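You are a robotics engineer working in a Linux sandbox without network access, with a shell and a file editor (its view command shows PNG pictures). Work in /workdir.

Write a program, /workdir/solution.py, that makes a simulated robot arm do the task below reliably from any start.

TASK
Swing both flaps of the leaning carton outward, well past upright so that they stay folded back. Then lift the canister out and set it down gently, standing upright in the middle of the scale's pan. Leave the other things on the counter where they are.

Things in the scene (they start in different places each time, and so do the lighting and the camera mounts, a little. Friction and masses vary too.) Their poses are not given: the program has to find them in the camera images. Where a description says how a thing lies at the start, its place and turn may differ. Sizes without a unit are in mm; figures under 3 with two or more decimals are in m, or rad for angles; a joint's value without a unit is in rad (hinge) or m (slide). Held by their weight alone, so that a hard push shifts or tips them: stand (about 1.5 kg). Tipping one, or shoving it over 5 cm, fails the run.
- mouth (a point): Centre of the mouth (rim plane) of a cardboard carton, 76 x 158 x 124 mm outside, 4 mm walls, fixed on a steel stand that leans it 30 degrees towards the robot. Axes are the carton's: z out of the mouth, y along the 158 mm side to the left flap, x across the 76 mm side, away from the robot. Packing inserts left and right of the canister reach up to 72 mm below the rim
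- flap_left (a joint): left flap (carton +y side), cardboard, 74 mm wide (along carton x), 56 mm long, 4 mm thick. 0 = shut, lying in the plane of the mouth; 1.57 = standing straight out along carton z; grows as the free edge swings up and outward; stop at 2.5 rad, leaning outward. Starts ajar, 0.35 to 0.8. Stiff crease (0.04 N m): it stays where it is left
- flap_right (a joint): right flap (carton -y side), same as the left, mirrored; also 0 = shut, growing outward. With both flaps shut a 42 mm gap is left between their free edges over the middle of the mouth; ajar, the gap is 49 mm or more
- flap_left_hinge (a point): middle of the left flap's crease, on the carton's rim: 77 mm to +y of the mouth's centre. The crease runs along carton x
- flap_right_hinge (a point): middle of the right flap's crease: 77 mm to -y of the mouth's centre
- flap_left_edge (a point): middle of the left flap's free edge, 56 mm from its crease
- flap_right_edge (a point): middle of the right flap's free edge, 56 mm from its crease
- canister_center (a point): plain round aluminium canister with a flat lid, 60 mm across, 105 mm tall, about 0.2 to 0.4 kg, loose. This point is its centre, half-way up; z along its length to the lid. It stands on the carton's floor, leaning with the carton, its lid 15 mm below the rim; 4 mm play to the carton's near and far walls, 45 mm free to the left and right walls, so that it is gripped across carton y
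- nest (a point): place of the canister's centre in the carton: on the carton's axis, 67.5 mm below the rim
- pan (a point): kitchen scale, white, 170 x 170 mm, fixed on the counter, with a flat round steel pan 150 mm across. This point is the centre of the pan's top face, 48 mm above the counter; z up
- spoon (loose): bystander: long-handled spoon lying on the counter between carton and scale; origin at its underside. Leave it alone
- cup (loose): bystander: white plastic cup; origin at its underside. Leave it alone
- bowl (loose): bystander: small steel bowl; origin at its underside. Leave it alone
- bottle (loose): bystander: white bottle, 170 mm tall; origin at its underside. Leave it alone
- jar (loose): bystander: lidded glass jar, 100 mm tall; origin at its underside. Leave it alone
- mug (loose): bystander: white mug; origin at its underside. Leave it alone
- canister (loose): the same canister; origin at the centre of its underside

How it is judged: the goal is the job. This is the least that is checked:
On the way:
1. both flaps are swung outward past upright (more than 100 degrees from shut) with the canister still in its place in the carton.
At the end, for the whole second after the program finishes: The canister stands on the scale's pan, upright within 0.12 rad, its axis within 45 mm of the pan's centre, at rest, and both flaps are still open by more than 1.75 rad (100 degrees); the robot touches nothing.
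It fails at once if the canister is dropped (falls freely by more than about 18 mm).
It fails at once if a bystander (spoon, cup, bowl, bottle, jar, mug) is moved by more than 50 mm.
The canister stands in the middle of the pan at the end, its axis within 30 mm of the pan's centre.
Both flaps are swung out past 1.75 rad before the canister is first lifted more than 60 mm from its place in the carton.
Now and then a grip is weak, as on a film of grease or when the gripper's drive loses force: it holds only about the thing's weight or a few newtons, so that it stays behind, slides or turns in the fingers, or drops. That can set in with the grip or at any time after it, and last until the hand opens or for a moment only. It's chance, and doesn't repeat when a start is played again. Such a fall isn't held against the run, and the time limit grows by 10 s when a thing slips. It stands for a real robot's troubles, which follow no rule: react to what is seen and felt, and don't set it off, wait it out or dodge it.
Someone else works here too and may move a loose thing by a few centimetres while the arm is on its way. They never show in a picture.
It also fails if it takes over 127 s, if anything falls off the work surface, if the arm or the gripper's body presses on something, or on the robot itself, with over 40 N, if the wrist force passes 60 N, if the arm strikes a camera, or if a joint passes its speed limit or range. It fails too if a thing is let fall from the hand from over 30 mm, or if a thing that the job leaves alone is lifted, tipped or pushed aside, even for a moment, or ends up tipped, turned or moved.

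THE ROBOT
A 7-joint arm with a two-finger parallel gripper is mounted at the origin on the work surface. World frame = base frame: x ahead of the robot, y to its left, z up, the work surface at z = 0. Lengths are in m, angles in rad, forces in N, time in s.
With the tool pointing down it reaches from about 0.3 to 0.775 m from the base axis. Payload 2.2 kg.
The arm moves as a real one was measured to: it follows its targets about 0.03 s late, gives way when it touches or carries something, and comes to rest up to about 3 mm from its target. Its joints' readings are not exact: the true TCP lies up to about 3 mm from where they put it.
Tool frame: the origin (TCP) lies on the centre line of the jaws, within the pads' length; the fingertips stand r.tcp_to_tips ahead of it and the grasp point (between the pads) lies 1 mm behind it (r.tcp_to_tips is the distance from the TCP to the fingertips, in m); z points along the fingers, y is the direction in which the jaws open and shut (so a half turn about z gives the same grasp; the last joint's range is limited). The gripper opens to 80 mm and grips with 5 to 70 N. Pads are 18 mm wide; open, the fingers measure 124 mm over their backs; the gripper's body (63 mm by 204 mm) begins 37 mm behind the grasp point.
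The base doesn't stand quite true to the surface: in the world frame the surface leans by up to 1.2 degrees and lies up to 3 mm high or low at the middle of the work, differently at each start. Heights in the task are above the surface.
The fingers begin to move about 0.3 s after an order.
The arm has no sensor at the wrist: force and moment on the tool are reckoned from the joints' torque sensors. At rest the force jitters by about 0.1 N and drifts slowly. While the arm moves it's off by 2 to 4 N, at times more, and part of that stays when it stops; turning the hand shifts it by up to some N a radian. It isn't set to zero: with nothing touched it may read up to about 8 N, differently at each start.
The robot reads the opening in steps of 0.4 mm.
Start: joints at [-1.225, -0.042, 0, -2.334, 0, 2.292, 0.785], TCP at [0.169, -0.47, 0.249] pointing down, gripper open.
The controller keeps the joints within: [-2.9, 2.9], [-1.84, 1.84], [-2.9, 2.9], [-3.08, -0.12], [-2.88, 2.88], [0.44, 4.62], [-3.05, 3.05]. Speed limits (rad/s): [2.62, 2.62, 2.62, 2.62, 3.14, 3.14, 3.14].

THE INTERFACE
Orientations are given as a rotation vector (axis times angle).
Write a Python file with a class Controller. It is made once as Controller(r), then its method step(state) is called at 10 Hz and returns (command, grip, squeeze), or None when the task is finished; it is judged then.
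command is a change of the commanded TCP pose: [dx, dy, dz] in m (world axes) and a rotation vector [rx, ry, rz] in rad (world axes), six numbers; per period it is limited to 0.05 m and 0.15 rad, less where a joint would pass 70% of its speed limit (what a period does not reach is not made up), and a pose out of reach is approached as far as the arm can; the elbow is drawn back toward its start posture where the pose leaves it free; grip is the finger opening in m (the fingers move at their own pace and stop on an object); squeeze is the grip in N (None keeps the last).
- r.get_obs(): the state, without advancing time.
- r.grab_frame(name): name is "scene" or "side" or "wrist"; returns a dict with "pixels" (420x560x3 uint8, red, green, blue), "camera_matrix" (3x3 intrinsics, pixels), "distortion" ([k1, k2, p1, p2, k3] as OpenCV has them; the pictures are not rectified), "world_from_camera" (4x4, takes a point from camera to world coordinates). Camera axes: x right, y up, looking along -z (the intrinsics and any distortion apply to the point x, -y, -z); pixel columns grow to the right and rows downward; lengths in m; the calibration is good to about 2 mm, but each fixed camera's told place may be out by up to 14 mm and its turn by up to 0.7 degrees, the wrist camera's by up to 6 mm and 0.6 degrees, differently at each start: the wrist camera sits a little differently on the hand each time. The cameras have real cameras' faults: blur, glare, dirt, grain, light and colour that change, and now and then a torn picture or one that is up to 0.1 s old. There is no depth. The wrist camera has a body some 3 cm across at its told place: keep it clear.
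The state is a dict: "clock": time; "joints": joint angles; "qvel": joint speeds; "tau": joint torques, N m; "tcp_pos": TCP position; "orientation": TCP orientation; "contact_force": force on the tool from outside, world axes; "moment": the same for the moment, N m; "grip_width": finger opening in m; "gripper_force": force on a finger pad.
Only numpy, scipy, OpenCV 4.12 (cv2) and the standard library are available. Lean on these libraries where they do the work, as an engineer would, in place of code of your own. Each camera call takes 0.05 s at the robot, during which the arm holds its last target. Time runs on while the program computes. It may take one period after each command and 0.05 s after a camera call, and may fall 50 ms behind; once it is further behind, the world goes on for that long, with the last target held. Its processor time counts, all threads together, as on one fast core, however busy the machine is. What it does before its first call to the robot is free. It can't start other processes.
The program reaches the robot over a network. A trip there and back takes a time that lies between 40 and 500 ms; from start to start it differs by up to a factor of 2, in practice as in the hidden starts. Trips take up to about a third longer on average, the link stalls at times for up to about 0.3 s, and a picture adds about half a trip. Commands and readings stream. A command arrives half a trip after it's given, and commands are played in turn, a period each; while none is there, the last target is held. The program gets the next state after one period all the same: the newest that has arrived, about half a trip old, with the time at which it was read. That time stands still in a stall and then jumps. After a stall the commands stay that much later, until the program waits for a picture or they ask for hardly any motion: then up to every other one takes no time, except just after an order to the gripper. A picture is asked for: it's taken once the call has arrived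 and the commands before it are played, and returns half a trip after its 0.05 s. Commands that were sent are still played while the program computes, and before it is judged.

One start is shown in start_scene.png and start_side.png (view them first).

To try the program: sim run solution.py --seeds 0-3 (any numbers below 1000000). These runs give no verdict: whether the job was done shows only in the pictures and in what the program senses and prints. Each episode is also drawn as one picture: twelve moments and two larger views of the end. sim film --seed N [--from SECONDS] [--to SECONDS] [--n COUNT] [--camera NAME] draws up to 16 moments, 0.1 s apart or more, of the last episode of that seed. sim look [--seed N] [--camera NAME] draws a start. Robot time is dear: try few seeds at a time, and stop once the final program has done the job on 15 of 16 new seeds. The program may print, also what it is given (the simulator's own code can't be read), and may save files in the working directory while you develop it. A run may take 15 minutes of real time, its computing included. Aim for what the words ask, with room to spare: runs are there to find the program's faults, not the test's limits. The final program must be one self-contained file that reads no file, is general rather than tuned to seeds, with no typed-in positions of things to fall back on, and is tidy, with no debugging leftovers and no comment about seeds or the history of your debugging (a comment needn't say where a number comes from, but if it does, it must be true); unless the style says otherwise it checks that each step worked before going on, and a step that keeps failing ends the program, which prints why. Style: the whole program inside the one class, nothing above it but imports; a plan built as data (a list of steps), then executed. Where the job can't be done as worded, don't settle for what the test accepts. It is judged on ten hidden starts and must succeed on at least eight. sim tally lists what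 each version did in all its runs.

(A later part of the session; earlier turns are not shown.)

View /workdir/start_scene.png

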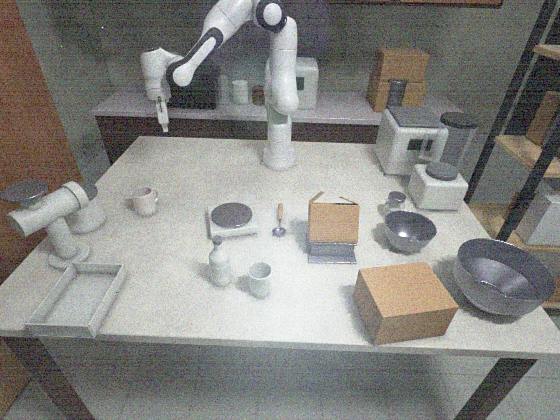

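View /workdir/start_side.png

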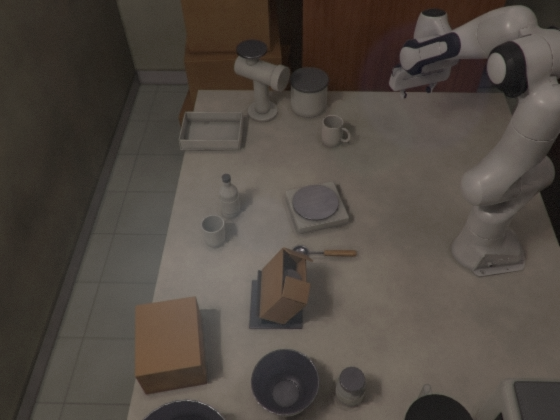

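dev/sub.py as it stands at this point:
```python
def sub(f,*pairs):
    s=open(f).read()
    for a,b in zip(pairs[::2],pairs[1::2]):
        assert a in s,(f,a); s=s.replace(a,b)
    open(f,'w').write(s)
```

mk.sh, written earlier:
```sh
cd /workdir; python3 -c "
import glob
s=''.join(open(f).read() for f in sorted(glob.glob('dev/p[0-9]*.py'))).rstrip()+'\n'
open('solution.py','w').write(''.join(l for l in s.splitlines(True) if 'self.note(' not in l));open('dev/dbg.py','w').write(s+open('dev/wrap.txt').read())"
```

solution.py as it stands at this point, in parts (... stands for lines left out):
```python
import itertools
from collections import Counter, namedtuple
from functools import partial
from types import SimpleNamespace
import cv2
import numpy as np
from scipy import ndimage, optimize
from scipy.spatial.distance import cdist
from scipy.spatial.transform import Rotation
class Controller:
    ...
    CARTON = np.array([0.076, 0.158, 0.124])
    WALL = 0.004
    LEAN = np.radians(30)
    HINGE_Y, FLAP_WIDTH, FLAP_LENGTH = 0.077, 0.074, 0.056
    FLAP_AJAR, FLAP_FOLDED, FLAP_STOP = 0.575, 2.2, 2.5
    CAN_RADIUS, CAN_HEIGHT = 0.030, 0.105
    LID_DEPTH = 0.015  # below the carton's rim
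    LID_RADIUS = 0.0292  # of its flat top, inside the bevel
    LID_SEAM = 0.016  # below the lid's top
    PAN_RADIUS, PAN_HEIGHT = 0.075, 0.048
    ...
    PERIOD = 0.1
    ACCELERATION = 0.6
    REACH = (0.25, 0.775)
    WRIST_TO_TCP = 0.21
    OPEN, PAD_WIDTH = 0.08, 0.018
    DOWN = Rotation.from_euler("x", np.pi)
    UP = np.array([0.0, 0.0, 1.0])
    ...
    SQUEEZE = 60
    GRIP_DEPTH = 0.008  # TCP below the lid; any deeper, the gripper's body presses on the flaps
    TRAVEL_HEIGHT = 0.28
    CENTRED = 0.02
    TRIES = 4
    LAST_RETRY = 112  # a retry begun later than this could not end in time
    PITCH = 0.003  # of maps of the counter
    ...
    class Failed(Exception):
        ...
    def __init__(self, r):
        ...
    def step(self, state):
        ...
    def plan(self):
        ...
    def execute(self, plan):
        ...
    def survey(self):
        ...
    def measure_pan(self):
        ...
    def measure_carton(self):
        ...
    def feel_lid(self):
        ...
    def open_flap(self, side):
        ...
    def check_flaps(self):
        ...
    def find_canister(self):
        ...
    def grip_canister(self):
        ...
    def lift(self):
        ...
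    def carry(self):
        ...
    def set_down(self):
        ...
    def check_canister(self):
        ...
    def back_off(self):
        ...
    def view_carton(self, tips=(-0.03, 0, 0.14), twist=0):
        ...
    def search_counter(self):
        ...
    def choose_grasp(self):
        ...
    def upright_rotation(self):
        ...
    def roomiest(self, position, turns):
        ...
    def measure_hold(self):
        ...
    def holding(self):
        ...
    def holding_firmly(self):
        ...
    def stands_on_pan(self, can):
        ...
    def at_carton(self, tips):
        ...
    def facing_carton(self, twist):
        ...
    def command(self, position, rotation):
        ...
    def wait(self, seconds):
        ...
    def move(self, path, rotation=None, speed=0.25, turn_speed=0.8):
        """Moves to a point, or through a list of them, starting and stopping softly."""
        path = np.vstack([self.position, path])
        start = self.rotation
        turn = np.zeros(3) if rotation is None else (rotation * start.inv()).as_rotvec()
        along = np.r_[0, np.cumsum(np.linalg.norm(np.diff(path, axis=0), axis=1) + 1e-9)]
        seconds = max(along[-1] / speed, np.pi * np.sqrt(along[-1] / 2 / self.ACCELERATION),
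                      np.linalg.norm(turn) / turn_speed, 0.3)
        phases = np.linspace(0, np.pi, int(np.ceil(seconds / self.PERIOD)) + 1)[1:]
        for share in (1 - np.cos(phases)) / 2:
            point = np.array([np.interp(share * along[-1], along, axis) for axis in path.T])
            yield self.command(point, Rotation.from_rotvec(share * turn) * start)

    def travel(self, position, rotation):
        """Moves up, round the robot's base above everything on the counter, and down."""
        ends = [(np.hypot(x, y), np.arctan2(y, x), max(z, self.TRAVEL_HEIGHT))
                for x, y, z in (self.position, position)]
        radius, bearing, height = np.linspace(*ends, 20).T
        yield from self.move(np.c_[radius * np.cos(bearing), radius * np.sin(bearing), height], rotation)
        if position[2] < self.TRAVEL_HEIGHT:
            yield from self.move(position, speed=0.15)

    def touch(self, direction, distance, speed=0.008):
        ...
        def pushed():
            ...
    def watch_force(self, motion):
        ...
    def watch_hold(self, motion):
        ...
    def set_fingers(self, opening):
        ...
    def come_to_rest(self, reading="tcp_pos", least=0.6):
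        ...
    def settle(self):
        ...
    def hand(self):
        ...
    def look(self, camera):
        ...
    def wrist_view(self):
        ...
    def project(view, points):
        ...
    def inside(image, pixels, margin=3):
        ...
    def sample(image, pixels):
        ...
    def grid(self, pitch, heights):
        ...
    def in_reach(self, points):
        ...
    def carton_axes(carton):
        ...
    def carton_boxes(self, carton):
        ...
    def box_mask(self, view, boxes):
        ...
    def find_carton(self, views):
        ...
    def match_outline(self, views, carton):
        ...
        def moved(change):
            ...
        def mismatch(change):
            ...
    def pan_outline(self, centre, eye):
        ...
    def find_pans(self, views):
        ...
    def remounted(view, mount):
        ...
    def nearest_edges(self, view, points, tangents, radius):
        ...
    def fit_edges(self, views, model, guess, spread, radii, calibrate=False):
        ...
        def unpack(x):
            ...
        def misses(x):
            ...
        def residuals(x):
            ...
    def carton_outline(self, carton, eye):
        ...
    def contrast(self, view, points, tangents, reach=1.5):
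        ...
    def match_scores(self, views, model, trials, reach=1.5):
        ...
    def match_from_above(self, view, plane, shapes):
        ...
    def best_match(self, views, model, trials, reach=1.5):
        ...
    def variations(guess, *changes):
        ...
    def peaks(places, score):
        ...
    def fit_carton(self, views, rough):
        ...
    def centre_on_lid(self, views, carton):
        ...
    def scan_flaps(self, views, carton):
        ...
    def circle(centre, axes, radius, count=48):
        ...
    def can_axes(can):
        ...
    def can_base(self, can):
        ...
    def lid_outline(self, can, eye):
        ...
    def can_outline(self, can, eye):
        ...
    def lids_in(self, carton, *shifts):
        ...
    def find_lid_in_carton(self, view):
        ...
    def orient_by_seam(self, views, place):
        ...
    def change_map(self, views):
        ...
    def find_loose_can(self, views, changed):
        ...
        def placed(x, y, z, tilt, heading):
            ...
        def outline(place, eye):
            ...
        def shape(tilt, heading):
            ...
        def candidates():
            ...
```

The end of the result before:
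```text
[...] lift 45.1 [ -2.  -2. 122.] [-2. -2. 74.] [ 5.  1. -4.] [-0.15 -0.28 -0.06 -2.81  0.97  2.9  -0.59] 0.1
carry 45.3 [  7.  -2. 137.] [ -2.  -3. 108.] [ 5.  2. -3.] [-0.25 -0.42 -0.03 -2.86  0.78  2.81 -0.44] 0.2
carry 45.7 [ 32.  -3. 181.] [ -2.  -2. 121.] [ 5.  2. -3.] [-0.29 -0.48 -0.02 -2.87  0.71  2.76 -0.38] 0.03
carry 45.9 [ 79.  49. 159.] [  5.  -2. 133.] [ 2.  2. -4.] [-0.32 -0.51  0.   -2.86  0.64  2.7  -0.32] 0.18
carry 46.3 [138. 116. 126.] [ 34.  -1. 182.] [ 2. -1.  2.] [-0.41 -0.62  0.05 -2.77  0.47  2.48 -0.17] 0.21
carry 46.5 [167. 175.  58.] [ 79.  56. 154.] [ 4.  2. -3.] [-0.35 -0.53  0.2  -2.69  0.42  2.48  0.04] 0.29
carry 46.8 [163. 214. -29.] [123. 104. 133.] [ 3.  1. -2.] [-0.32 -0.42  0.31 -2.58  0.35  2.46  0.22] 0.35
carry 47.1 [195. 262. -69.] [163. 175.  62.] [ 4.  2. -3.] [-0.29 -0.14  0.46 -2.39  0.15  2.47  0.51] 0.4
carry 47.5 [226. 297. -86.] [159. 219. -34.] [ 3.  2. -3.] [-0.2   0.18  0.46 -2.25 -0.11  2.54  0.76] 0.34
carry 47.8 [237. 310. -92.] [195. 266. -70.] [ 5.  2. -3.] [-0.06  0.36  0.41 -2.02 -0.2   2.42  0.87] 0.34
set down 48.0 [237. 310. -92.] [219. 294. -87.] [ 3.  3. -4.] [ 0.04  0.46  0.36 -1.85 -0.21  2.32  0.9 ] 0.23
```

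```bash
cd /workdir; python3 - <<'E'
import sys;sys.path.insert(0,'dev')
from sub import sub
sub('dev/p2_motion.py',"""        phases = np.linspace(0, np.pi, int(np.ceil(seconds / self.PERIOD)) + 1)[1:]
        for share in (1 - np.cos(phases)) / 2:
""","""        phase = 0
        while phase < 1:
            phase = min(phase + self.PERIOD / max(seconds, along[-1] / self.top_speed()), 1)
            share = (1 - np.cos(np.pi * phase)) / 2
""","    def travel(",'''    def top_speed(self):
        """Low near the singular posture with the upper arm upright and the wrist straight."""
        joints = self.state["joints"]
        return np.interp(np.hypot(joints[1], joints[5] - np.pi), [0.25, 0.6], [0.045, 0.25])

    def travel(''')
E
sh dev/mk.sh; cat solution.py | head -420; awk 'length>105' solution.py
```

```bash
cd /workdir; sed -n '421,$p' solution.py
```

```text
import itertools
from collections import Counter, namedtuple
from functools import partial
from types import SimpleNamespace

import cv2
import numpy as np
from scipy import ndimage, optimize
from scipy.spatial.distance import cdist
from scipy.spatial.transform import Rotation


class Controller:
    """Opens a leaning carton and stands the canister from it on a scale.

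    The plan is a list of steps. Each step is a generator that yields one
    command per period and raises Failed if it finds that it did not work.
    Things are found by fitting models of their known shapes to the pictures.
    Units are m, rad, N and s.
    """

    # The things.
    CARTON = np.array([0.076, 0.158, 0.124])
    WALL = 0.004
    LEAN = np.radians(30)
    HINGE_Y, FLAP_WIDTH, FLAP_LENGTH = 0.077, 0.074, 0.056
    FLAP_AJAR, FLAP_FOLDED, FLAP_STOP = 0.575, 2.2, 2.5
    CAN_RADIUS, CAN_HEIGHT = 0.030, 0.105
    LID_DEPTH = 0.015  # below the carton's rim
    LID_RADIUS = 0.0292  # of its flat top, inside the bevel
    LID_SEAM = 0.016  # below the lid's top
    PAN_RADIUS, PAN_HEIGHT = 0.075, 0.048

    # The robot.
    PERIOD = 0.1
    ACCELERATION = 0.6
    REACH = (0.25, 0.775)
    WRIST_TO_TCP = 0.21
    OPEN, PAD_WIDTH = 0.08, 0.018
    DOWN = Rotation.from_euler("x", np.pi)
    UP = np.array([0.0, 0.0, 1.0])

    # The job.
    SQUEEZE = 60
    GRIP_DEPTH = 0.008  # TCP below the lid; any deeper, the gripper's body presses on the flaps
    TRAVEL_HEIGHT = 0.28
    CENTRED = 0.02
    TRIES = 4
    LAST_RETRY = 112  # a retry begun later than this could not end in time
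    PITCH = 0.003  # of maps of the counter

    Step = namedtuple("Step", "name action retry_from")

    class Failed(Exception):
        """A step did not work."""

    def __init__(self, r):
        cv2.setNumThreads(1)
        self.r = r
        self.state = r.get_obs()
        self.home = self.position, self.rotation = self.hand()
        self.grip = self.OPEN
        self.mount = np.zeros(6)  # correction to the wrist camera's told pose
        self.camera_in_hand = self.first_views = self.pans = self.pan = self.carton = None
        self.can = None  # the canister where it was last seen at rest
        self.held = None  # the canister in the tool frame
        self.swing = None  # the tilts in the tool frame between which it can turn
        self.in_carton, self.done = True, False
        self.commands = self.execute(self.plan())

    def step(self, state):
        self.state = state
        command = next(self.commands, None)
        return None if command is None else (command, self.grip, self.SQUEEZE)

    def plan(self):
        return [self.Step(*step) for step in (
            ("survey", self.survey, "survey"),
            ("measure pan", self.measure_pan, "measure pan"),
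            ("measure carton", self.measure_carton, "measure carton"),
            ("feel lid", self.feel_lid, "measure carton"),
            ("open left flap", partial(self.open_flap, 1), "measure carton"),
            ("open right flap", partial(self.open_flap, -1), "measure carton"),
            ("check flaps", self.check_flaps, "measure carton"),
            ("find canister", self.find_canister, "find canister"),
            ("grip", self.grip_canister, "find canister"),
            ("lift", self.lift, "find canister"),
            ("carry", self.carry, "find canister"),
            ("set down", self.set_down, "find canister"),
            ("check canister", self.check_canister, "find canister"),
        )]

    def execute(self, plan):
        names, failures, index = [step.name for step in plan], Counter(), 0
        while not self.done:
            step = plan[index]
            try:
                yield from step.action()
                index += 1
            except self.Failed as reason:
                print(f"{self.state['clock']:.1f} s: '{step.name}' failed: {reason}")
                failures[step.name] += 1
                yield from self.back_off()
                if failures[step.name] == self.TRIES:
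                    print(f"Giving up: '{step.name}' failed {self.TRIES} times.")
                    return
                if self.state["clock"] > self.LAST_RETRY:
                    print("Giving up: there is no time for another try.")
                    return
                index = names.index(step.retry_from)
        print(f"{self.state['clock']:.1f} s: the canister stands in the middle of the pan.")

    # ----------------------------------------------------------------- steps

    def survey(self):
        yield from self.wait(self.PERIOD)
        self.first_views = [self.look("scene"), self.look("side")]
        self.carton = self.find_carton(self.first_views)
        self.pans = itertools.cycle(itertools.product(self.find_pans(self.first_views)[:2], (0, 0.06)))

    def measure_pan(self):
        """Each try looks at one of the survey's two likeliest pans from one of two places."""
        rough, aside = next(self.pans)
        yield from self.travel(rough + [0, -aside * np.sign(rough[1]), 0.25], self.DOWN)
        view = yield from self.wrist_view()
        fits = [self.fit_edges([view], self.pan_outline, centre, [0.02] * 3, (10, 5, 3))
                for centre in self.find_pans([view])[:3]]
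        self.pan, support = max(fits, key=lambda fit: fit[1])
        if support < 0.5 or np.any(abs(self.pan - rough) > [0.06, 0.06, 0.03]):
            raise self.Failed("the circle that was seen from afar is not the pan")

    def measure_carton(self):
        """Turning the hand between the pictures shows up the wrist camera's mounting error."""
        views = []
        for tips, twist in (([-0.02, 0.01, 0.165], -0.5), ([0, 0, 0.12], 0.5),
                            ([0, -0.015, 0.145], np.pi / 2)):
            views.append((yield from self.view_carton(tips, twist)))
        self.carton = self.fit_carton(views, self.carton)

    def feel_lid(self):
        """Corrects the carton's distance, which pictures give least well, by touching the lid."""
        self.grip = 0
        axis = self.carton_axes(self.carton).apply(self.UP)
        yield from self.move(self.at_carton([0, 0, 0.06]))
        yield from self.settle()
        yield from self.move(self.at_carton([0, 0, 0.006 - self.LID_DEPTH]), speed=0.08)
        touched = yield from self.touch(-axis, 0.028)
        error = self.position - self.at_carton([0, 0, -self.LID_DEPTH])
        if not touched:
            raise self.Failed("the lid is not where the pictures put it")
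        self.carton[:3] += (error @ axis) * axis

    def open_flap(self, side):
        """Swings a flap with the narrow side of the shut fingers.

        Up to upright the fingers follow the free edge, rising a little faster than it does, so
        that friction lifts the flap and cannot jam it. From there the tips push on its face.
        """
        flap = 6 if side > 0 else 7
        if self.carton[flap] > self.FLAP_FOLDED + 0.1:
            return
        angles = np.linspace(self.carton[flap] - 0.15, self.FLAP_STOP, 40)
        overlap = np.interp(angles, [0.2, 1.4], [0.026, 0.014])
        rising = angles < np.pi / 2
        radius = self.FLAP_LENGTH - overlap * ~rising
        y = self.HINGE_Y - radius * np.cos(angles) - self.WALL / 2 * np.sin(angles)
        z = radius * np.sin(angles) - self.WALL / 2 * np.cos(angles) - overlap * rising
        arc = np.c_[0 * y, side * (y - self.PAD_WIDTH / 2), np.maximum(z, 0.006 - self.LID_DEPTH)]
        clear = self.FLAP_LENGTH + 0.01
        yield from self.move(self.at_carton([arc[0] * self.UP, arc[0]]), speed=0.06)
        yield from self.watch_force(self.move(self.at_carton(arc), speed=0.035))
        yield from self.move(self.at_carton([[0, side * self.HINGE_Y, clear], [0, 0, clear]]),
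                             speed=0.1)
        yield from self.settle()
        self.carton[flap] = self.FLAP_STOP

    def check_flaps(self):
        view = yield from self.view_carton()
        carton = self.fit_carton([view], self.carton)
        shift = self.carton_axes(carton).inv().apply(carton[:3] - self.carton[:3])
        self.carton[6:] = carton[6:]
        if min(carton[6:]) < self.FLAP_FOLDED:
            raise self.Failed("the flaps are not seen to be folded back")
        if np.any(abs(shift) > [0.01, 0.01, 0.02]):
            raise self.Failed("the carton has moved")

    def find_canister(self):
        if self.in_carton:
            self.can = self.find_lid_in_carton((yield from self.view_carton()))
            if self.can is not None:
                return
        self.can = yield from self.search_counter()
        self.in_carton = self.can is None
        if self.can is None:
            raise self.Failed("the canister is nowhere to be seen")
        self.done = self.stands_on_pan(self.can)

    def grip_canister(self):
        grasp, rotation = self.choose_grasp()
        ahead = rotation.apply(self.UP)
        stroke = 0.02 if self.can[3] < 1 else 0.045
        if self.in_carton:
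            yield from self.move(grasp - 0.07 * ahead, rotation)
        else:
            yield from self.travel(grasp - 0.09 * ahead, rotation)
        yield from self.settle()
        yield from self.move(grasp - stroke * ahead, speed=0.08)
        yield from self.touch(ahead, stroke, speed=0.015)
        if np.linalg.norm(self.position - grasp) > 0.005:
            raise self.Failed("something is in the fingers' way")
        yield from self.set_fingers(0)
        if not self.holding_firmly():
            raise self.Failed("the fingers have no firm hold of the canister")
        axes = rotation.inv().apply([self.can_axes(self.can)[2], self.UP])
        gripped, plumb = np.arctan2(axes[:, 0], axes[:, 2]) % (2 * np.pi)
        self.held = np.r_[rotation.inv().apply(self.can[:3] - self.position), gripped, 0]
        self.swing = gripped, gripped
        yield from self.measure_hold()
        # Once it is lifted, its weight can turn it in a weak grip until it hangs plumb.
        self.swing = gripped, plumb

    def lift(self):
        """Lifts a little and looks whether the canister has come along before going on."""
        start, gripped = self.position, self.held
        way = self.carton_axes(self.carton).apply(self.UP) if self.in_carton else self.UP
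        yield from self.watch_hold(self.move(start + 0.04 * way, speed=0.06))
        yield from self.measure_hold()
        if self.held[2] - gripped[2] > 0.004 or not self.holding_firmly():
            raise self.Failed("the canister is slipping")
        if self.in_carton:
            out = self.CAN_HEIGHT + self.LID_DEPTH + 0.025
        else:
            out = self.TRAVEL_HEIGHT - start[2]
        yield from self.watch_hold(self.move(start + out * way, speed=0.09))

    def carry(self):
        """Turns the canister upright on a path that keeps its base above the carton's flaps."""
        rotation = self.upright_rotation()
        top = self.carton_outline(self.carton, self.UP)[0][:, 2].max()
        end = self.pan + 0.03 * self.UP - rotation.apply(self.can_base(self.held))
        path = np.linspace(self.position, end, 12)
        # It comes down past the flaps if it is from the carton, and else only over the pan.
        away = np.linalg.norm(path[:-1, :2] - self.carton[:2], axis=1) * self.in_carton
        path[:-1, 2] = end[2] + np.interp(away, [0.18, 0.28], [top - self.pan[2], 0])
        self.in_carton = False
        yield from self.watch_hold(self.move(path, rotation, speed=0.22))

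    def set_down(self):
        yield from self.watch_hold(self.settle())
        yield from self.measure_hold()
        axis = self.rotation.apply(self.can_axes(self.held)[2])
        rotation = Rotation.align_vectors(self.UP, axis)[0] * self.rotation
        yield from self.move(self.pan + 0.012 * self.UP - rotation.apply(self.can_base(self.held)),
                             rotation, speed=0.05, turn_speed=0.4)
        if not (yield from self.watch_hold(self.touch(-self.UP, 0.06))):
            raise self.Failed("the canister did not meet the pan")
        self.held = None
        yield from self.back_off()

    def check_canister(self):
        lid = self.pan + self.CAN_HEIGHT * self.UP
        yield from self.travel(lid + [-0.02, 0, 0.13], self.DOWN)
        for _ in range(2):
            view = yield from self.wrist_view()
            span = np.arange(-0.024, 0.025, 0.002)
            trials = self.variations(np.r_[lid, 0, 0], span, span, [0], [0], [0])
            self.can, support = self.fit_edges([view], self.lid_outline,
                                               self.best_match([view], self.lid_outline, trials),
                                               [0.005, 0.005, 0.004, 0, 0], (4, 3))
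            self.done = support > 0.55 and self.stands_on_pan(self.can)
            if self.done:
                return
        raise self.Failed("the canister is not seen standing in the middle of the pan")

    # -------------------------------------------------------- parts of steps

    def back_off(self):
        """Puts down whatever is still held, lets go and draws the hand back along its fingers."""
        if self.held is not None and self.holding():
            way = self.carton_axes(self.carton).apply(self.UP) if self.in_carton else self.UP
            yield from self.touch(-way, self.position[2], speed=0.015)
        self.held = None
        if self.can is not None:
            yield from self.set_fingers(self.OPEN)
        if self.position[2] < self.TRAVEL_HEIGHT - 0.03:
            yield from self.move(self.position - 0.07 * self.rotation.apply(self.UP), speed=0.1)

    def view_carton(self, tips=(-0.03, 0, 0.14), twist=0):
        """A wrist picture of the mouth, from further out if the elbow would fold too far."""
        self.grip = self.OPEN
        further = np.interp(np.linalg.norm(self.carton[:2]), [0.45, 0.56], [0.045, 0])
        yield from self.move(self.at_carton(np.add(tips, [further, 0, 0])), self.facing_carton(twist))
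        return (yield from self.wrist_view())

    def search_counter(self):
        """Looks for a fallen canister wherever the counter has changed since the survey."""
        yield from self.travel(*self.home)
        change = self.change_map([self.look("scene"), self.look("side")])
        counter = self.grid(self.PITCH, [0.0])[:, :, 0]
        for x, y, _ in self.peaks(counter, change * self.in_reach(counter))[:2]:
            views = []
            for side in (-0.04, 0.04):
                yield from self.travel([x - 0.03, y + side, self.TRAVEL_HEIGHT], self.DOWN)
                views.append((yield from self.wrist_view()))
            can = self.find_loose_can(views, change > 0.3 * change.max())
            if can is not None:
                return can
        return None

    def choose_grasp(self):
        """TCP pose for gripping the lid's end; a lying canister is gripped at 45 degrees."""
        lid, axis = self.can[:3], self.can_axes(self.can)[2]
        if self.in_carton:
            return lid - self.GRIP_DEPTH * axis, self.facing_carton(0)
        grasp, outward = lid - 0.017 * axis, np.arctan2(lid[1], lid[0])
        if self.can[3] < 1:
            turns = [(outward + yaw, 0) for yaw in (0, 0.4, -0.4, 0.8, -0.8, 1.2, -1.2, 1.6, 2.0, 2.4)]
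        else:
            turns = sorted([(self.can[4], np.pi / 4), (self.can[4] + np.pi, -np.pi / 4)],
                           key=lambda turn: -np.cos(turn[0] - outward - 0.5))[:1]
        rotation = self.roomiest(grasp, turns)
        if not self.in_reach(grasp - rotation.apply([0, 0, self.WRIST_TO_TCP])):
            raise self.Failed("the canister is out of reach")
        return grasp, rotation

    def upright_rotation(self):
        """A turn of the hand that holds the canister upright and is in easy reach at the pan."""
        axis = self.can_axes(self.held)[2]
        pitch = np.arctan2(-axis[0], -axis[2])
        yaw = np.arctan2(self.pan[1], self.pan[0]) + (1.7 if pitch > 0.3 else 0)
        return self.roomiest(self.pan + (self.CAN_HEIGHT - 0.015) * self.UP,
                             [(yaw + turn, pitch) for turn in (0, 0.4, -0.4, 0.8, -0.8, 1.2, -1.2)])

    def roomiest(self, position, turns):
        """The first of the turns (yaw, pitch) that keeps the hand well clear of the carton, or the best."""
        body = self.variations(0, [-0.03, 0.03], np.linspace(-0.1, 0.1, 15), [-0.04, -0.06, -0.08, -0.1])
        fingers = self.variations(0, [0], [-0.055, 0.055], [0, -0.02])
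        hand = np.vstack([body, fingers, self.camera_in_hand.eye + [0.015, 0, 0]])
        carton = self.carton_outline(self.carton, self.UP)[0]
        rotations = [Rotation.from_euler("ZY", turn) * self.DOWN for turn in turns]
        room = [min(cdist(position + r.apply(hand), carton).min(), 0.035) for r in rotations]
        if max(room) < 0.015:
            raise self.Failed("the carton leaves the hand no room")
        return rotations[np.argmax(room)]

    def measure_hold(self):
        """Updates how the canister sits in the fingers, where it can slide and turn."""
        view = yield from self.wrist_view()
        if not self.holding():
            raise self.Failed("the canister has left the fingers")
        views = [SimpleNamespace(**{**vars(view), **vars(self.camera_in_hand)})]
        fits = []
        for turns in ([0], np.arange(min(self.swing), max(self.swing) + 0.03, 0.03) - self.held[3]):
            trials = self.variations(self.held, np.arange(-4, 5, 2) * 0.001, [0],
                                     np.arange(-6, 17, 2) * 0.001, turns, [0])
            guess = self.best_match(views, self.can_outline, trials, 3)
            fits.append(self.fit_edges(views, self.can_outline, guess,
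                                       [0.003, 0.003, 0.004, 0.03, 0], (6, 4, 3))[0])
        plain, turned = self.match_scores(views, self.can_outline, fits)
        self.held = fits[1] if turned > 1.2 * plain else fits[0]

    def holding(self):
        return abs(self.state["grip_width"] - 2 * self.CAN_RADIUS) < 0.006

    def holding_firmly(self):
        return self.holding() and self.state["gripper_force"] > 0.8 * self.SQUEEZE

    def stands_on_pan(self, can):
        return can[3] < 0.1 and np.linalg.norm(self.can_base(can) - self.pan) < self.CENTRED

    def at_carton(self, tips):
        """Where the TCP is when the fingertips, facing the mouth, are at tips in carton axes."""
        tcp = np.asarray(tips) + self.r.tcp_to_tips * self.UP
        return self.carton[:3] + self.carton_axes(self.carton).apply(tcp)

    def facing_carton(self, twist):
        return self.carton_axes(self.carton) * Rotation.from_euler("z", twist) * self.DOWN

    # ---------------------------------------------------------------- motion

    def command(self, position, rotation):
        change = np.r_[position - self.position, (rotation * self.rotation.inv()).as_rotvec()]
        self.position, self.rotation = np.array(position), rotation
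        return change

    def wait(self, seconds):
        for _ in range(round(seconds / self.PERIOD)):
            yield np.zeros(6)

    def move(self, path, rotation=None, speed=0.25, turn_speed=0.8):
        """Moves to a point, or through a list of them, starting and stopping softly."""
        path = np.vstack([self.position, path])
        start = self.rotation
        turn = np.zeros(3) if rotation is None else (rotation * start.inv()).as_rotvec()
        along = np.r_[0, np.cumsum(np.linalg.norm(np.diff(path, axis=0), axis=1) + 1e-9)]
        seconds = max(along[-1] / speed, np.pi * np.sqrt(along[-1] / 2 / self.ACCELERATION),
                      np.linalg.norm(turn) / turn_speed, 0.3)
        phase = 0
        while phase < 1:
            phase = min(phase + self.PERIOD / max(seconds, along[-1] / self.top_speed()), 1)
            share = (1 - np.cos(np.pi * phase)) / 2
            point = np.array([np.interp(share * along[-1], along, axis) for axis in path.T])
            yield self.command(point, Rotation.from_rotvec(share * turn) * start)

    def top_speed(self):
        """Low near the singular posture with the upper arm upright and the wrist straight."""
        joints = self.state["joints"]
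        return np.interp(np.hypot(joints[1], joints[5] - np.pi), [0.25, 0.6], [0.045, 0.25])

    def travel(self, position, rotation):
        """Moves up, round the robot's base above everything on the counter, and down."""
        ends = [(np.hypot(x, y), np.arctan2(y, x), max(z, self.TRAVEL_HEIGHT))
                for x, y, z in (self.position, position)]
        radius, bearing, height = np.linspace(*ends, 20).T
        yield from self.move(np.c_[radius * np.cos(bearing), radius * np.sin(bearing), height], rotation)
        if position[2] < self.TRAVEL_HEIGHT:
            yield from self.move(position, speed=0.15)

    def touch(self, direction, distance, speed=0.008):
        """Creeps on until something pushes back, and rests against it. Returns whether it did."""
        """The first of the turns (yaw, pitch) that keeps the hand well clear of the carton, or the best."""
            shade = cv2.GaussianBlur(self.sample(view.log[..., 1], self.project(view, plane)), (0, 0), 1.5)
        colour = self.sample(view.image, np.array([lines + k * along[:, None] for k in (-2, 0, 2)])).mean(0)
            np.linalg.norm(self.sample(view.log, pixels + d) - self.sample(view.log, pixels - d), axis=-1)
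        return np.tanh(np.maximum(crosswise - lengthwise, 0) / 0.15), length * self.inside(view.log, pixels)
            maps.append(cv2.filter2D(edge.real, -1, kernel.real) + cv2.filter2D(edge.imag, -1, kernel.imag))
            points, tangents, _ = self.circle(centre, axes, self.CAN_RADIUS if depth else self.LID_RADIUS)
            return np.vstack([patch, ends]) @ halves, np.repeat([along, across], [len(patch), len(ends)], 0)
```

```text
        count = round(distance / (speed * self.PERIOD))
        readings = []

        def pushed():
            readings.append(-self.state["contact_force"] @ direction)
            return readings[-1] > np.median(readings[-40:]) + 3.5

        for left in reversed(range(count)):
            yield self.command(self.position + direction * distance / count, self.rotation)
            if pushed() or not left:
                # The readings lag: a real contact grows while the last commands are played.
                yield from self.come_to_rest()
                if pushed():
                    short = (self.position - self.hand()[0]) @ direction
                    yield from self.move(self.position - short * direction)
                    return True
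        return False

    def watch_force(self, motion):
        """Plays a motion, and gives way if it meets resistance."""
        readings = []
        for command in motion:
            yield command
            readings.append(self.state["contact_force"])
            if len(readings) > 8 and np.linalg.norm(readings[-1] - np.median(readings, 0)) > 8:
                yield from self.move(self.hand()[0])
                raise self.Failed("the hand met resistance")

    def watch_hold(self, motion):
        """Plays a motion for as long as the canister is between the fingers."""
        while self.holding():
            try:
                yield next(motion)
            except StopIteration as end:
                return end.value
        raise self.Failed("the canister has left the fingers")

    def set_fingers(self, opening):
        self.grip = opening
        yield from self.come_to_rest("grip_width", 1.0)

    def come_to_rest(self, reading="tcp_pos", least=0.6):
        """Waits for the commands sent to be played and for a reading to stop changing."""
        begun = self.state["clock"]
        while self.state["clock"] < begun + least + 1:
            before = self.state
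            yield np.zeros(6)
            if (self.state["clock"] > max(before["clock"], begun + least) and
                    np.linalg.norm(self.state[reading] - before[reading]) < 0.0005):
                return

    def settle(self):
        """Waits for the arm to come to rest, then takes out what it fell short by."""
        for _ in range(4):
            yield from self.come_to_rest()
            position, rotation = self.position, self.rotation
            self.position, self.rotation = self.hand()
            short = np.linalg.norm(position - self.position)
            askew = (rotation * self.rotation.inv()).magnitude()
            if short < 0.005 and askew < 0.03:
                yield self.command(position, rotation)
                return
            yield from self.move(position, rotation)
        raise self.Failed("the arm does not reach its target")

    def hand(self):
        return np.array(self.state["tcp_pos"]), Rotation.from_rotvec(self.state["orientation"])

    # -------------------------------------------------------------- pictures

    def look(self, camera):
        """Takes a picture, undistorts it and balances it on the counter's colour."""
        frame = self.r.grab_frame(camera)
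        matrix = np.asarray(frame["camera_matrix"], float)
        pose = np.asarray(frame["world_from_camera"], float)
        view = SimpleNamespace(camera=camera, matrix=matrix, eye=pose[:3, 3],
                               axes=pose[:3, :3] * [1, -1, -1])
        maps = cv2.initUndistortRectifyMap(matrix, np.asarray(frame["distortion"], float), None,
                                           matrix, frame["pixels"].shape[1::-1], cv2.CV_32FC1)
        image = cv2.remap(frame["pixels"].astype(np.float32), *maps, cv2.INTER_LINEAR,
                          borderMode=cv2.BORDER_REPLICATE)
        counter = self.project(view, self.grid(0.01, [0.0]).reshape(-1, 3))
        white = np.median(self.sample(image, counter[self.inside(image, counter)]), axis=0)
        view.image = image / np.maximum(white, 1)
        view.log = np.log(cv2.GaussianBlur(view.image, (0, 0), 1.0) + 0.06)
        view.brown = cv2.GaussianBlur(view.log[..., 0] - view.log[..., 2], (0, 0), 1.0)
        return view

    def wrist_view(self):
        """Takes a picture with the hand at rest, and notes where its camera is in the tool frame."""
        yield from self.wait(0.3)
        view = self.look("wrist")
        self.state = self.r.get_obs()
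        if self.camera_in_hand is None:
            position, rotation = self.hand()
            self.camera_in_hand = SimpleNamespace(eye=rotation.inv().apply(view.eye - position),
                                                  axes=rotation.inv().as_matrix() @ view.axes)
        return view

    @staticmethod
    def project(view, points):
        rays = (points - view.eye) @ (view.axes @ view.matrix.T)
        return rays[..., :2] / np.maximum(rays[..., 2:], 1e-3)

    @staticmethod
    def inside(image, pixels, margin=3):
        return np.all((pixels >= margin) & (pixels < np.array(image.shape[1::-1]) - margin), -1)

    @staticmethod
    def sample(image, pixels):
        """The image's values at pixels, an array of (column, row) of any shape."""
        where = [pixels[..., 1], pixels[..., 0]]
        planes = [ndimage.map_coordinates(plane, where, order=1, mode="nearest")
                  for plane in np.moveaxis(np.atleast_3d(image), 2, 0)]
        return np.stack(planes, -1) if image.ndim == 3 else planes[0]

    def grid(self, pitch, heights):
        """Points over the counter ahead of the robot, indexed by x, y and height."""
        return np.stack(np.meshgrid(np.arange(0.2, 0.85, pitch), np.arange(-0.55, 0.55, pitch),
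                                    heights, indexing="ij"), -1)

    def in_reach(self, points):
        radius = np.linalg.norm(points[..., :2], axis=-1)
        return (radius > self.REACH[0]) & (radius < self.REACH[1])

    # ------------------------------------------------------------ the carton
    # A carton is the array: mouth x, y, z, yaw, lean, roll, left flap, right flap.

    @staticmethod
    def carton_axes(carton):
        return Rotation.from_euler("ZYX", carton[3:6] * [1, -1, 1])

    def carton_boxes(self, carton):
        """The body and the two flaps, each as its centre and its three half edges."""
        boxes = [([0, 0, -self.CARTON[2] / 2], np.diag(self.CARTON / 2))]
        for side, angle in zip((1, -1), carton[6:]):
            along = np.array([0, -side * np.cos(angle), np.sin(angle)]) * self.FLAP_LENGTH / 2
            across = np.array([0, side * np.sin(angle), np.cos(angle)]) * self.WALL / 2
            boxes.append((along + [0, side * self.HINGE_Y, 0],
                          np.array([[self.FLAP_WIDTH / 2, 0, 0], along, across])))
        turn = self.carton_axes(carton).as_matrix().T
        return [(carton[:3] + centre @ turn, halves @ turn) for centre, halves in boxes]

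    def box_mask(self, view, boxes):
        signs = self.variations(0, *[(-1, 1)] * 3)
        mask = np.zeros(view.brown.shape, np.uint8)
        for centre, halves in boxes:
            corners = (self.project(view, centre + signs @ halves) * 16).astype(np.int32)
            cv2.fillConvexPoly(mask, cv2.convexHull(corners), 255, shift=4)
        return mask

    def find_carton(self, views):
        """Rough carton: the largest volume in reach that is brown to all cameras."""
        voxels = self.grid(0.015, np.arange(0.03, 0.27, 0.015))
        brown = [np.clip(self.sample(v.brown, self.project(v, voxels)), 0, 0.4) for v in views]
        mass = ndimage.gaussian_filter(np.prod(brown, 0) * self.in_reach(voxels), 2.5,
                                       mode="constant")
        centre = voxels.reshape(-1, 3)[np.argmax(mass)]
        carton = np.r_[centre, 0, self.LEAN, 0, self.FLAP_AJAR, self.FLAP_AJAR]
        carton[:3] += self.carton_axes(carton).apply([0, 0, self.CARTON[2] / 2])
        return self.match_outline(views, carton)

    def match_outline(self, views, carton):
        """Shifts and yaws the carton until its outline covers the brown in the views."""
        def moved(change):
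            return carton + np.r_[change * [0.01, 0.01, 0.01, 0.1], np.zeros(4)]

        def mismatch(change):
            boxes = self.carton_boxes(moved(change))
            return sum(cv2.countNonZero(self.box_mask(view, boxes) ^ mask) / area
                       for view, mask, area in targets)

        targets = []
        for view in views:
            expected = view.brown[self.box_mask(view, self.carton_boxes(carton)) > 0]
            if expected.size < 100:
                raise self.Failed(f"the carton is not in the {view.camera} picture")
            level = np.clip(0.5 * np.percentile(expected, 70), 0.06, 0.35)
            targets.append((view, np.uint8(view.brown > level) * 255, expected.size))
        best = np.zeros(4)
        for size in (2.0, -1.0):
            simplex = best + np.vstack([np.zeros(4), size * np.eye(4)])
            options = dict(initial_simplex=simplex, xatol=0.05, fatol=0.01, maxfev=200)
            best = optimize.minimize(mismatch, best, method="Nelder-Mead", bounds=[(-8, 8)] * 4,
                                     options=options).x
        return moved(best)

    # --------------------------------------------------------------- the pan

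    def pan_outline(self, centre, eye):
        return self.circle(centre, np.eye(3), self.PAN_RADIUS)

    def find_pans(self, views):
        """Centres of circles of the pan's size at the pan's height, likeliest first."""
        plane = self.grid(self.PITCH, [self.PAN_HEIGHT])[:, :, 0]
        rim = self.circle(0, np.eye(3), self.PAN_RADIUS, 150)[:2]
        score = self.in_reach(plane) * 1.0
        for view in views:
            match = self.match_from_above(view, plane, [rim])[0]
            # Unlike a bowl, the pan is plain inside.
            shade = cv2.GaussianBlur(self.sample(view.log[..., 1], self.project(view, plane)), (0, 0), 1.5)
            match *= np.exp(-15 * cv2.blur(np.hypot(*np.gradient(shade)), (31, 31)))
            # The cameras may disagree on the place by their calibration errors.
            score *= ndimage.gaussian_filter(match ** 3, 0.012 / self.PITCH)
        return self.peaks(plane, score)

    # ---------------------------------------------------------- edge fitting
    # A model maps (parameters, camera position) to an outline: the middles of its pieces,
    # the pieces as vectors, and whether each is seen.

    @staticmethod
    def remounted(view, mount):
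        """The view with the wrist camera shifted and turned in its own axes."""
        if view.camera != "wrist":
            return view
        axes = view.axes @ cv2.Rodrigues(mount[3:])[0]
        return SimpleNamespace(**{**vars(view), "eye": view.eye + view.axes @ mount[:3], "axes": axes})

    def nearest_edges(self, view, points, tangents, radius):
        """Searches across a model's outline. Returns edge pixels, normals and which were found."""
        pixels = self.project(view, points)
        along = self.project(view, points + 0.001 * tangents) - pixels
        along /= np.linalg.norm(along, axis=1, keepdims=True) + 1e-9
        normals = along[:, ::-1] * [1, -1]
        offsets = np.arange(-radius - 1, radius + 1.1, 0.5)
        lines = pixels[:, None] + offsets[:, None] * normals[:, None]
        colour = self.sample(view.image, np.array([lines + k * along[:, None] for k in (-2, 0, 2)])).mean(0)
        slope = ndimage.gaussian_filter1d(colour, 2, axis=1, order=1, mode="nearest")
        grey = slope.mean(2)
        strength = np.hypot(grey, 3 * np.linalg.norm(slope - grey[..., None], axis=2))
        strength /= colour.mean((1, 2))[:, None] + 0.1
        peaks = strength * (strength == ndimage.maximum_filter1d(strength, 3, axis=1))
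        peaks[:, [0, -1]] = 0
        best = np.argmax(peaks * np.exp(-0.5 * (offsets / radius) ** 2), axis=1)
        found = (peaks[np.arange(len(best)), best] > 0.007) & self.inside(view.image, pixels)
        return pixels + offsets[best, None] * normals, normals, found

    def fit_edges(self, views, model, guess, spread, radii, calibrate=False):
        """Fits a model to the edges in the views.

        The guess is trusted to within spread; radii are the search widths in pixels, one for
        each round. With calibrate, the wrist camera's mount is fitted as well. Returns the
        parameters and the share of the outline that lies on an edge in the worst view.
        """
        size = len(guess)
        mount_spread = np.repeat([0.003, 0.004], 3)

        def unpack(x):
            return guess + x[:size] * spread, x[size:] * mount_spread if calibrate else self.mount

        def misses(x):
            parameters, mount = unpack(x)
            for view, (edges, normals, used, _) in zip(views, matches):
                view = self.remounted(view, mount)
                pixels = self.project(view, model(parameters, view.eye)[0])
                yield np.sum((pixels - edges) * normals, axis=1)[used]

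        def residuals(x):
            miss = np.concatenate(list(misses(x)))
            return np.r_[0.6 * np.sign(miss) * scale * np.sqrt(np.log1p((miss / scale) ** 2)), x]

        x = np.zeros(size + 6 * calibrate)
        for radius in radii:
            parameters, mount = unpack(x)
            matches, scale = [], radius / 3
            for view in views:
                view = self.remounted(view, mount)
                points, tangents, seen = model(parameters, view.eye)
                edges, normals, found = self.nearest_edges(view, points, tangents, radius)
                seen = seen & self.inside(view.image, self.project(view, points))
                matches.append((edges, normals, seen & found, max(seen.sum(), 10)))
            x = optimize.least_squares(residuals, x, max_nfev=5).x
        support = min(np.sum(abs(miss) < 1.5) / match[3] for miss, match in zip(misses(x), matches))
        parameters, self.mount = unpack(x)
        return parameters, support

    def carton_outline(self, carton, eye):
        """Points on the edges of body and flaps; seen are those on a box's unhidden contour."""
        unit = np.array([[0, a, b, 0, a][k:k + 3] for k in range(3) for a in (-1, 1) for b in (-1, 1)])
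        lengthwise = 1 - abs(unit)
        steps = np.linspace(-0.9, 0.9, 14)[:, None, None]
        boxes = self.carton_boxes(carton)
        points = np.array([centre + (unit + steps * lengthwise) @ halves for centre, halves in boxes])
        tangents, seen = np.zeros_like(points), np.ones(points.shape[:3], bool)
        for index, (centre, halves) in enumerate(boxes):
            to_box = np.linalg.inv(halves)
            origin, rays = (eye - centre) @ to_box, (points - eye) @ to_box + 1e-12
            near, far = (-np.sign(rays) - origin) / rays, (np.sign(rays) - origin) / rays
            seen &= near.max(-1) > np.minimum(far.min(-1), 0.99)
            tangents[index] = lengthwise @ halves
            seen[index] &= np.sum(unit * origin > 1, axis=1) == 1
        seen &= np.linalg.norm(tangents, axis=-1) > self.WALL
        return points.reshape(-1, 3), tangents.reshape(-1, 3), seen.ravel()

    def contrast(self, view, points, tangents, reach=1.5):
        """For each piece of an outline: how clearly it lies on an edge (0 to 1), and its length."""
        pixels = self.project(view, points)
        along = 100 * (self.project(view, points + 0.01 * tangents) - pixels)
        length = np.linalg.norm(along, axis=-1)
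        along *= reach / (length[..., None] + 1e-9)
        crosswise, lengthwise = (
            np.linalg.norm(self.sample(view.log, pixels + d) - self.sample(view.log, pixels - d), axis=-1)
            for d in (along[..., ::-1] * [1, -1], along))
        return np.tanh(np.maximum(crosswise - lengthwise, 0) / 0.15), length * self.inside(view.log, pixels)

    def match_scores(self, views, model, trials, reach=1.5):
        """For each trial of a model's parameters, how much edge its outline explains."""
        scores = []
        for view in views:
            view = self.remounted(view, self.mount)
            points, tangents, seen = map(np.array, zip(*(model(t, view.eye) for t in trials)))
            contrast, length = self.contrast(view, points, tangents, reach)
            scores.append(np.sum(seen * length * (contrast - 0.25), axis=1))
        return np.mean(scores, axis=0)

    def match_from_above(self, view, plane, shapes):
        """For each flat shape (points, tangents), a map of how well it matches across a level plane."""
        pixels = self.project(self.remounted(view, self.mount), plane)
        top = self.sample(view.log, pixels)
        # Squaring makes opposite directions equal.
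        edge = np.mean((cv2.Sobel(top, -1, 0, 1) + 1j * cv2.Sobel(top, -1, 1, 0)) ** 2, -1)
        edge *= self.inside(view.log, pixels) / (abs(edge) + 0.01)
        maps = []
        for points, tangents in shapes:
            kernel = np.zeros((61, 61), complex)
            cells = np.round(points[:, :2] / self.PITCH).astype(int) + 30
            np.add.at(kernel, tuple(cells.T), -np.exp(2j * np.arctan2(tangents[:, 1], tangents[:, 0])))
            kernel = ndimage.gaussian_filter(kernel, 1) / len(points)
            maps.append(cv2.filter2D(edge.real, -1, kernel.real) + cv2.filter2D(edge.imag, -1, kernel.imag))
        return np.maximum(maps, 0)

    def best_match(self, views, model, trials, reach=1.5):
        return trials[np.argmax(self.match_scores(views, model, trials, reach))]

    @staticmethod
    def variations(guess, *changes):
        """The guess with every combination of the changes listed for each of its elements."""
        return guess + np.array(list(itertools.product(*changes)))

    @staticmethod
    def peaks(places, score):
        """The places at which a map of scores has a peak, highest first."""
        top = score == ndimage.maximum_filter(score, 25)
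        return places[top][np.argsort(-score[top])]

    def fit_carton(self, views, rough):
        """The carton in wrist pictures; several pictures correct the camera's mount as well.

        The fit starts from the carton's colour and, in case glare spoils that, from the lid.
        """
        calibrate = len(views) > 1
        spread = np.r_[[0.02] * 3, 0.2, [0.012 if calibrate else 0.003] * 2, 0.3, 0.3]
        fits, mount = [], self.mount
        for start in (self.match_outline, self.centre_on_lid):
            carton, _ = self.fit_edges(views, self.carton_outline, start(views, rough), spread,
                                       (12, 6), calibrate)
            carton = self.scan_flaps(views, carton)
            carton[4:6] = rough[4:6]
            carton, support = self.fit_edges(views, self.carton_outline, carton, spread,
                                             (10, 5, 3), calibrate)
            fits.append((support, carton, self.mount))
            self.mount = mount
            if support > 0.72:
                break
        support, carton, mount = max(fits, key=lambda fit: fit[0])
        if support < 0.5:
            raise self.Failed("the carton's outline does not fit the pictures")
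        self.mount = mount
        return carton

    def centre_on_lid(self, views, carton):
        """Shifts the carton onto the circle of the canister's lid, then turns it and its flaps."""
        axes, span = self.carton_axes(carton), np.arange(-10, 11) * 0.004
        trials = self.lids_in(carton, span, span, np.arange(-3, 4) * 0.01)
        lid = self.best_match(views, self.lid_outline, trials, 3)[:3]
        carton = np.r_[lid + axes.apply([0, 0, self.LID_DEPTH]), carton[3:]]
        flap = (-0.2, -0.1, 0, 0.1, 0.2)
        trials = self.variations(carton, [0], [0], [0], np.arange(-4, 5) * 0.04, [0], [0], flap, flap)
        return self.best_match(views, self.carton_outline, trials, 5)

    def scan_flaps(self, views, carton):
        """The carton with each flap at the angle at which its outline shows best."""
        angles = np.arange(0.1, self.FLAP_STOP + 0.1, 0.03)
        scores = np.zeros((len(angles), 2))
        for view in views:
            view = self.remounted(view, self.mount)
            outlines = [self.carton_outline(np.r_[carton[:6], a, a], view.eye) for a in angles]
            points, tangents, seen = map(np.array, zip(*outlines))
            contrast, length = self.contrast(view, points, tangents)
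            shown = seen * length * (contrast - 0.25)
            scores += shown.reshape(len(angles), 3, -1).sum(-1)[:, 1:]
        # The outline of a flap that is nearly shut borrows edges from the rim.
        scores *= np.interp(angles, [0.1, 0.6], [0.6, 1])[:, None]
        return np.r_[carton[:6], angles[scores.argmax(0)]]

    @staticmethod
    def circle(centre, axes, radius, count=48):
        """Points and tangents of a circle in the plane of the first two rows of axes."""
        pitch = 2 * np.pi / count
        angles = pitch * np.arange(count)[:, None]
        cos, sin = radius * np.cos(angles), radius * np.sin(angles)
        return (centre + cos * axes[0] + sin * axes[1], pitch * (cos * axes[1] - sin * axes[0]),
                np.ones(count, bool))

    # ---------------------------------------------------------- the canister
    # A canister is the array: lid centre x, y, z, tilt of its axis from z, heading of that tilt.
    # A place is the same with the point of the surface under the canister's centre for the lid.

    @staticmethod
    def can_axes(can):
        """Rows: two directions across the canister, then its axis from base to lid."""
        (sin_t, sin_h), (cos_t, cos_h) = np.sin(can[3:5]), np.cos(can[3:5])
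        return np.array([[cos_t * cos_h, cos_t * sin_h, -sin_t], [-sin_h, cos_h, 0],
                         [sin_t * cos_h, sin_t * sin_h, cos_t]])

    def can_base(self, can):
        return can[:3] - self.CAN_HEIGHT * self.can_axes(can)[2]

    def lid_outline(self, can, eye):
        return self.circle(can[:3], self.can_axes(can), self.LID_RADIUS)

    def can_outline(self, can, eye):
        """The rims of lid and base, the lid's seam and the two flanks."""
        axes = self.can_axes(can)
        x, y, z = axes @ (eye - can[:3])
        parts = []
        for depth, whole in ((0, z > 0), (self.LID_SEAM, False),
                             (self.CAN_HEIGHT, z < -self.CAN_HEIGHT)):
            centre = can[:3] - depth * axes[2]
            points, tangents, _ = self.circle(centre, axes, self.CAN_RADIUS if depth else self.LID_RADIUS)
            facing = np.sum((eye - points) * (points - centre), axis=1) / self.CAN_RADIUS
            parts.append((points, tangents, whole | (facing > 0.1 * abs(z + depth))))
        graze = np.arccos(self.CAN_RADIUS / max(np.hypot(x, y), self.CAN_RADIUS))
        pieces = np.tile(axes[2] * self.CAN_HEIGHT / 21, (20, 1))
        for angle in np.arctan2(y, x) + np.array([-graze, graze]):
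            rim = can[:3] + self.CAN_RADIUS * (np.cos(angle) * axes[0] + np.sin(angle) * axes[1])
            parts.append((rim - pieces.cumsum(0), pieces, np.full(len(pieces), graze > 0)))
        return tuple(map(np.concatenate, zip(*parts)))

    def lids_in(self, carton, *shifts):
        """Canisters leaning with the carton, for all combinations of shifts along its axes."""
        lids = self.carton_axes(carton).apply(self.variations([0, 0, -self.LID_DEPTH], *shifts))
        return np.c_[carton[:3] + lids, np.tile([carton[4], carton[3] + np.pi], (len(lids), 1))]

    def find_lid_in_carton(self, view):
        """The canister on the carton's floor or, after a slip, higher up; None if it isn't there."""
        trials = self.lids_in(self.carton, np.arange(-4, 5) * 0.002, np.arange(-22, 23) * 0.002,
                              np.arange(4) * 0.016)
        guess = self.best_match([view], self.lid_outline, trials, 2)
        can, support = self.fit_edges([view], self.lid_outline, guess, [0.005] * 3 + [0, 0], (4, 3))
        axis = self.can_axes(can)[2]
        raised = (can[:3] - self.carton[:3]) @ axis + self.LID_DEPTH
        if raised < 0.02:
            sight = can[:3] - view.eye
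            can[:3] -= sight * raised / (sight @ axis)
        return can if support > 0.78 else None

    def orient_by_seam(self, views, place):
        """Shifts and turns a lying canister so that its seam is on the darkest line across it."""
        down, across, axis = self.can_axes(place)
        angles = np.linspace(-0.8, 0.8, 15)[:, None]
        arc = place[:3] + self.CAN_RADIUS * (np.sin(angles) * across - (1 + np.cos(angles)) * down)
        offsets = np.arange(-60, 61) * 0.001
        band = arc + offsets[:, None, None] * axis
        shades = [self.sample(view.log, self.project(self.remounted(view, self.mount), band))
                  for view in views]
        darkness = ndimage.black_tophat(np.median(np.mean(shades, axis=3), axis=2), (1, 7))
        seam = offsets[darkness.sum(0).argmax()]
        shift = seam - np.sign(seam) * (self.CAN_HEIGHT / 2 - self.LID_SEAM)
        return place + np.r_[shift * axis, 0, np.pi * (seam < 0)]

    def change_map(self, views):
        """How much the counter differs from the survey, at about the height of a fallen canister."""
        voxels = self.grid(self.PITCH, [0.03, 0.05, 0.07])
        boxes = [box for angle in (0.35, 0.8, self.FLAP_STOP)
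                 for box in self.carton_boxes(np.r_[self.carton[:6], angle, angle])]
        score = 1
        for now, before in zip(views, self.first_views):
            change = now.log - before.log
            change = cv2.GaussianBlur(change, (0, 0), 1) - cv2.blur(change, (81, 81))
            change = np.linalg.norm(change, axis=2)
            change = np.tanh(np.maximum(change - 1.5 * np.median(change), 0) / 0.25)
            # The carton may hide a change, and its flaps have changed anyway.
            hidden = self.box_mask(now, boxes[:1]) > 0
            flaps = cv2.dilate(self.box_mask(now, boxes[1::3] + boxes[2::3]), np.ones((11, 11))) > 0
            change = np.where(flaps, 0.2, np.maximum(change, 0.3 * hidden))
            score *= self.sample(cv2.GaussianBlur(change, (0, 0), 3), self.project(now, voxels))
        return ndimage.gaussian_filter(score.mean(2), 0.012 / self.PITCH)

    def find_loose_can(self, views, changed):
        """The canister standing or lying where the map is marked as changed; None if it isn't."""
        def placed(x, y, z, tilt, heading):
            can = np.array([x, y, z + (self.CAN_RADIUS if tilt else self.CAN_HEIGHT / 2), tilt, heading])
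            can[:3] += self.CAN_HEIGHT / 2 * self.can_axes(can)[2]
            return can

        def outline(place, eye):
            return self.can_outline(placed(*place), eye)

        def shape(tilt, heading):
            """From above, a circle or a patch of lengthwise highlights between two ends."""
            if not tilt:
                return self.circle(0, np.eye(3), self.LID_RADIUS)[:2]
            _, across, along = self.can_axes(placed(0, 0, 0, tilt, heading))
            halves = np.array([along * self.CAN_HEIGHT / 2, across * self.CAN_RADIUS])
            patch = self.variations(0, np.linspace(-0.8, 0.8, 12), np.linspace(-1, 1, 9))
            ends = self.variations(0, [-1.05, 1.05], np.linspace(-1, 1, 27))
            return np.vstack([patch, ends]) @ halves, np.repeat([along, across], [len(patch), len(ends)], 0)

        def candidates():
            for on_pan, tilt in itertools.product((False, True), (0, np.pi / 2)):
                floor = self.pan[2] if on_pan else 0
                headings = np.arange(0, np.pi, 0.13) if tilt else np.zeros(1)
                plane = self.grid(self.PITCH, [placed(0, 0, floor, tilt, 0)[2]])[:, :, 0]
                over_pan = np.linalg.norm(plane[..., :2] - self.pan[:2], axis=-1) < self.PAN_RADIUS
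                allowed = changed & (over_pan == on_pan)
                if allowed.any():
                    shapes = [shape(tilt, heading) for heading in headings]
                    match = np.prod([self.match_from_above(v, plane, shapes) for v in views], axis=0)
                    places = np.dstack([plane[..., :2], headings[match.argmax(0)]])
                    for x, y, heading in self.peaks(places, match.max(0) * allowed)[:1 if on_pan else 3]:
                        place = np.array([x, y, floor, tilt, heading])
                        yield self.orient_by_seam(views, place) if tilt else place

        close, fits = np.arange(-2, 3), []
        for place in candidates():
            trials = self.variations(place, 0.003 * close, 0.003 * close, [-0.006, 0, 0.006], [0],
                                     0.06 * close if place[3] else [0])
            best, _ = self.fit_edges(views, outline, self.best_match(views, outline, trials, 2),
                                     [0.005, 0.005, 0.003, 0, 0.1 * place[3]], (5, 3))
            fits.append(placed(*best))
        scores = np.min([self.match_scores([view], self.can_outline, fits) for view in views], axis=0)
        return fits[np.argmax(scores)] if max(scores) > 100 else None
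```

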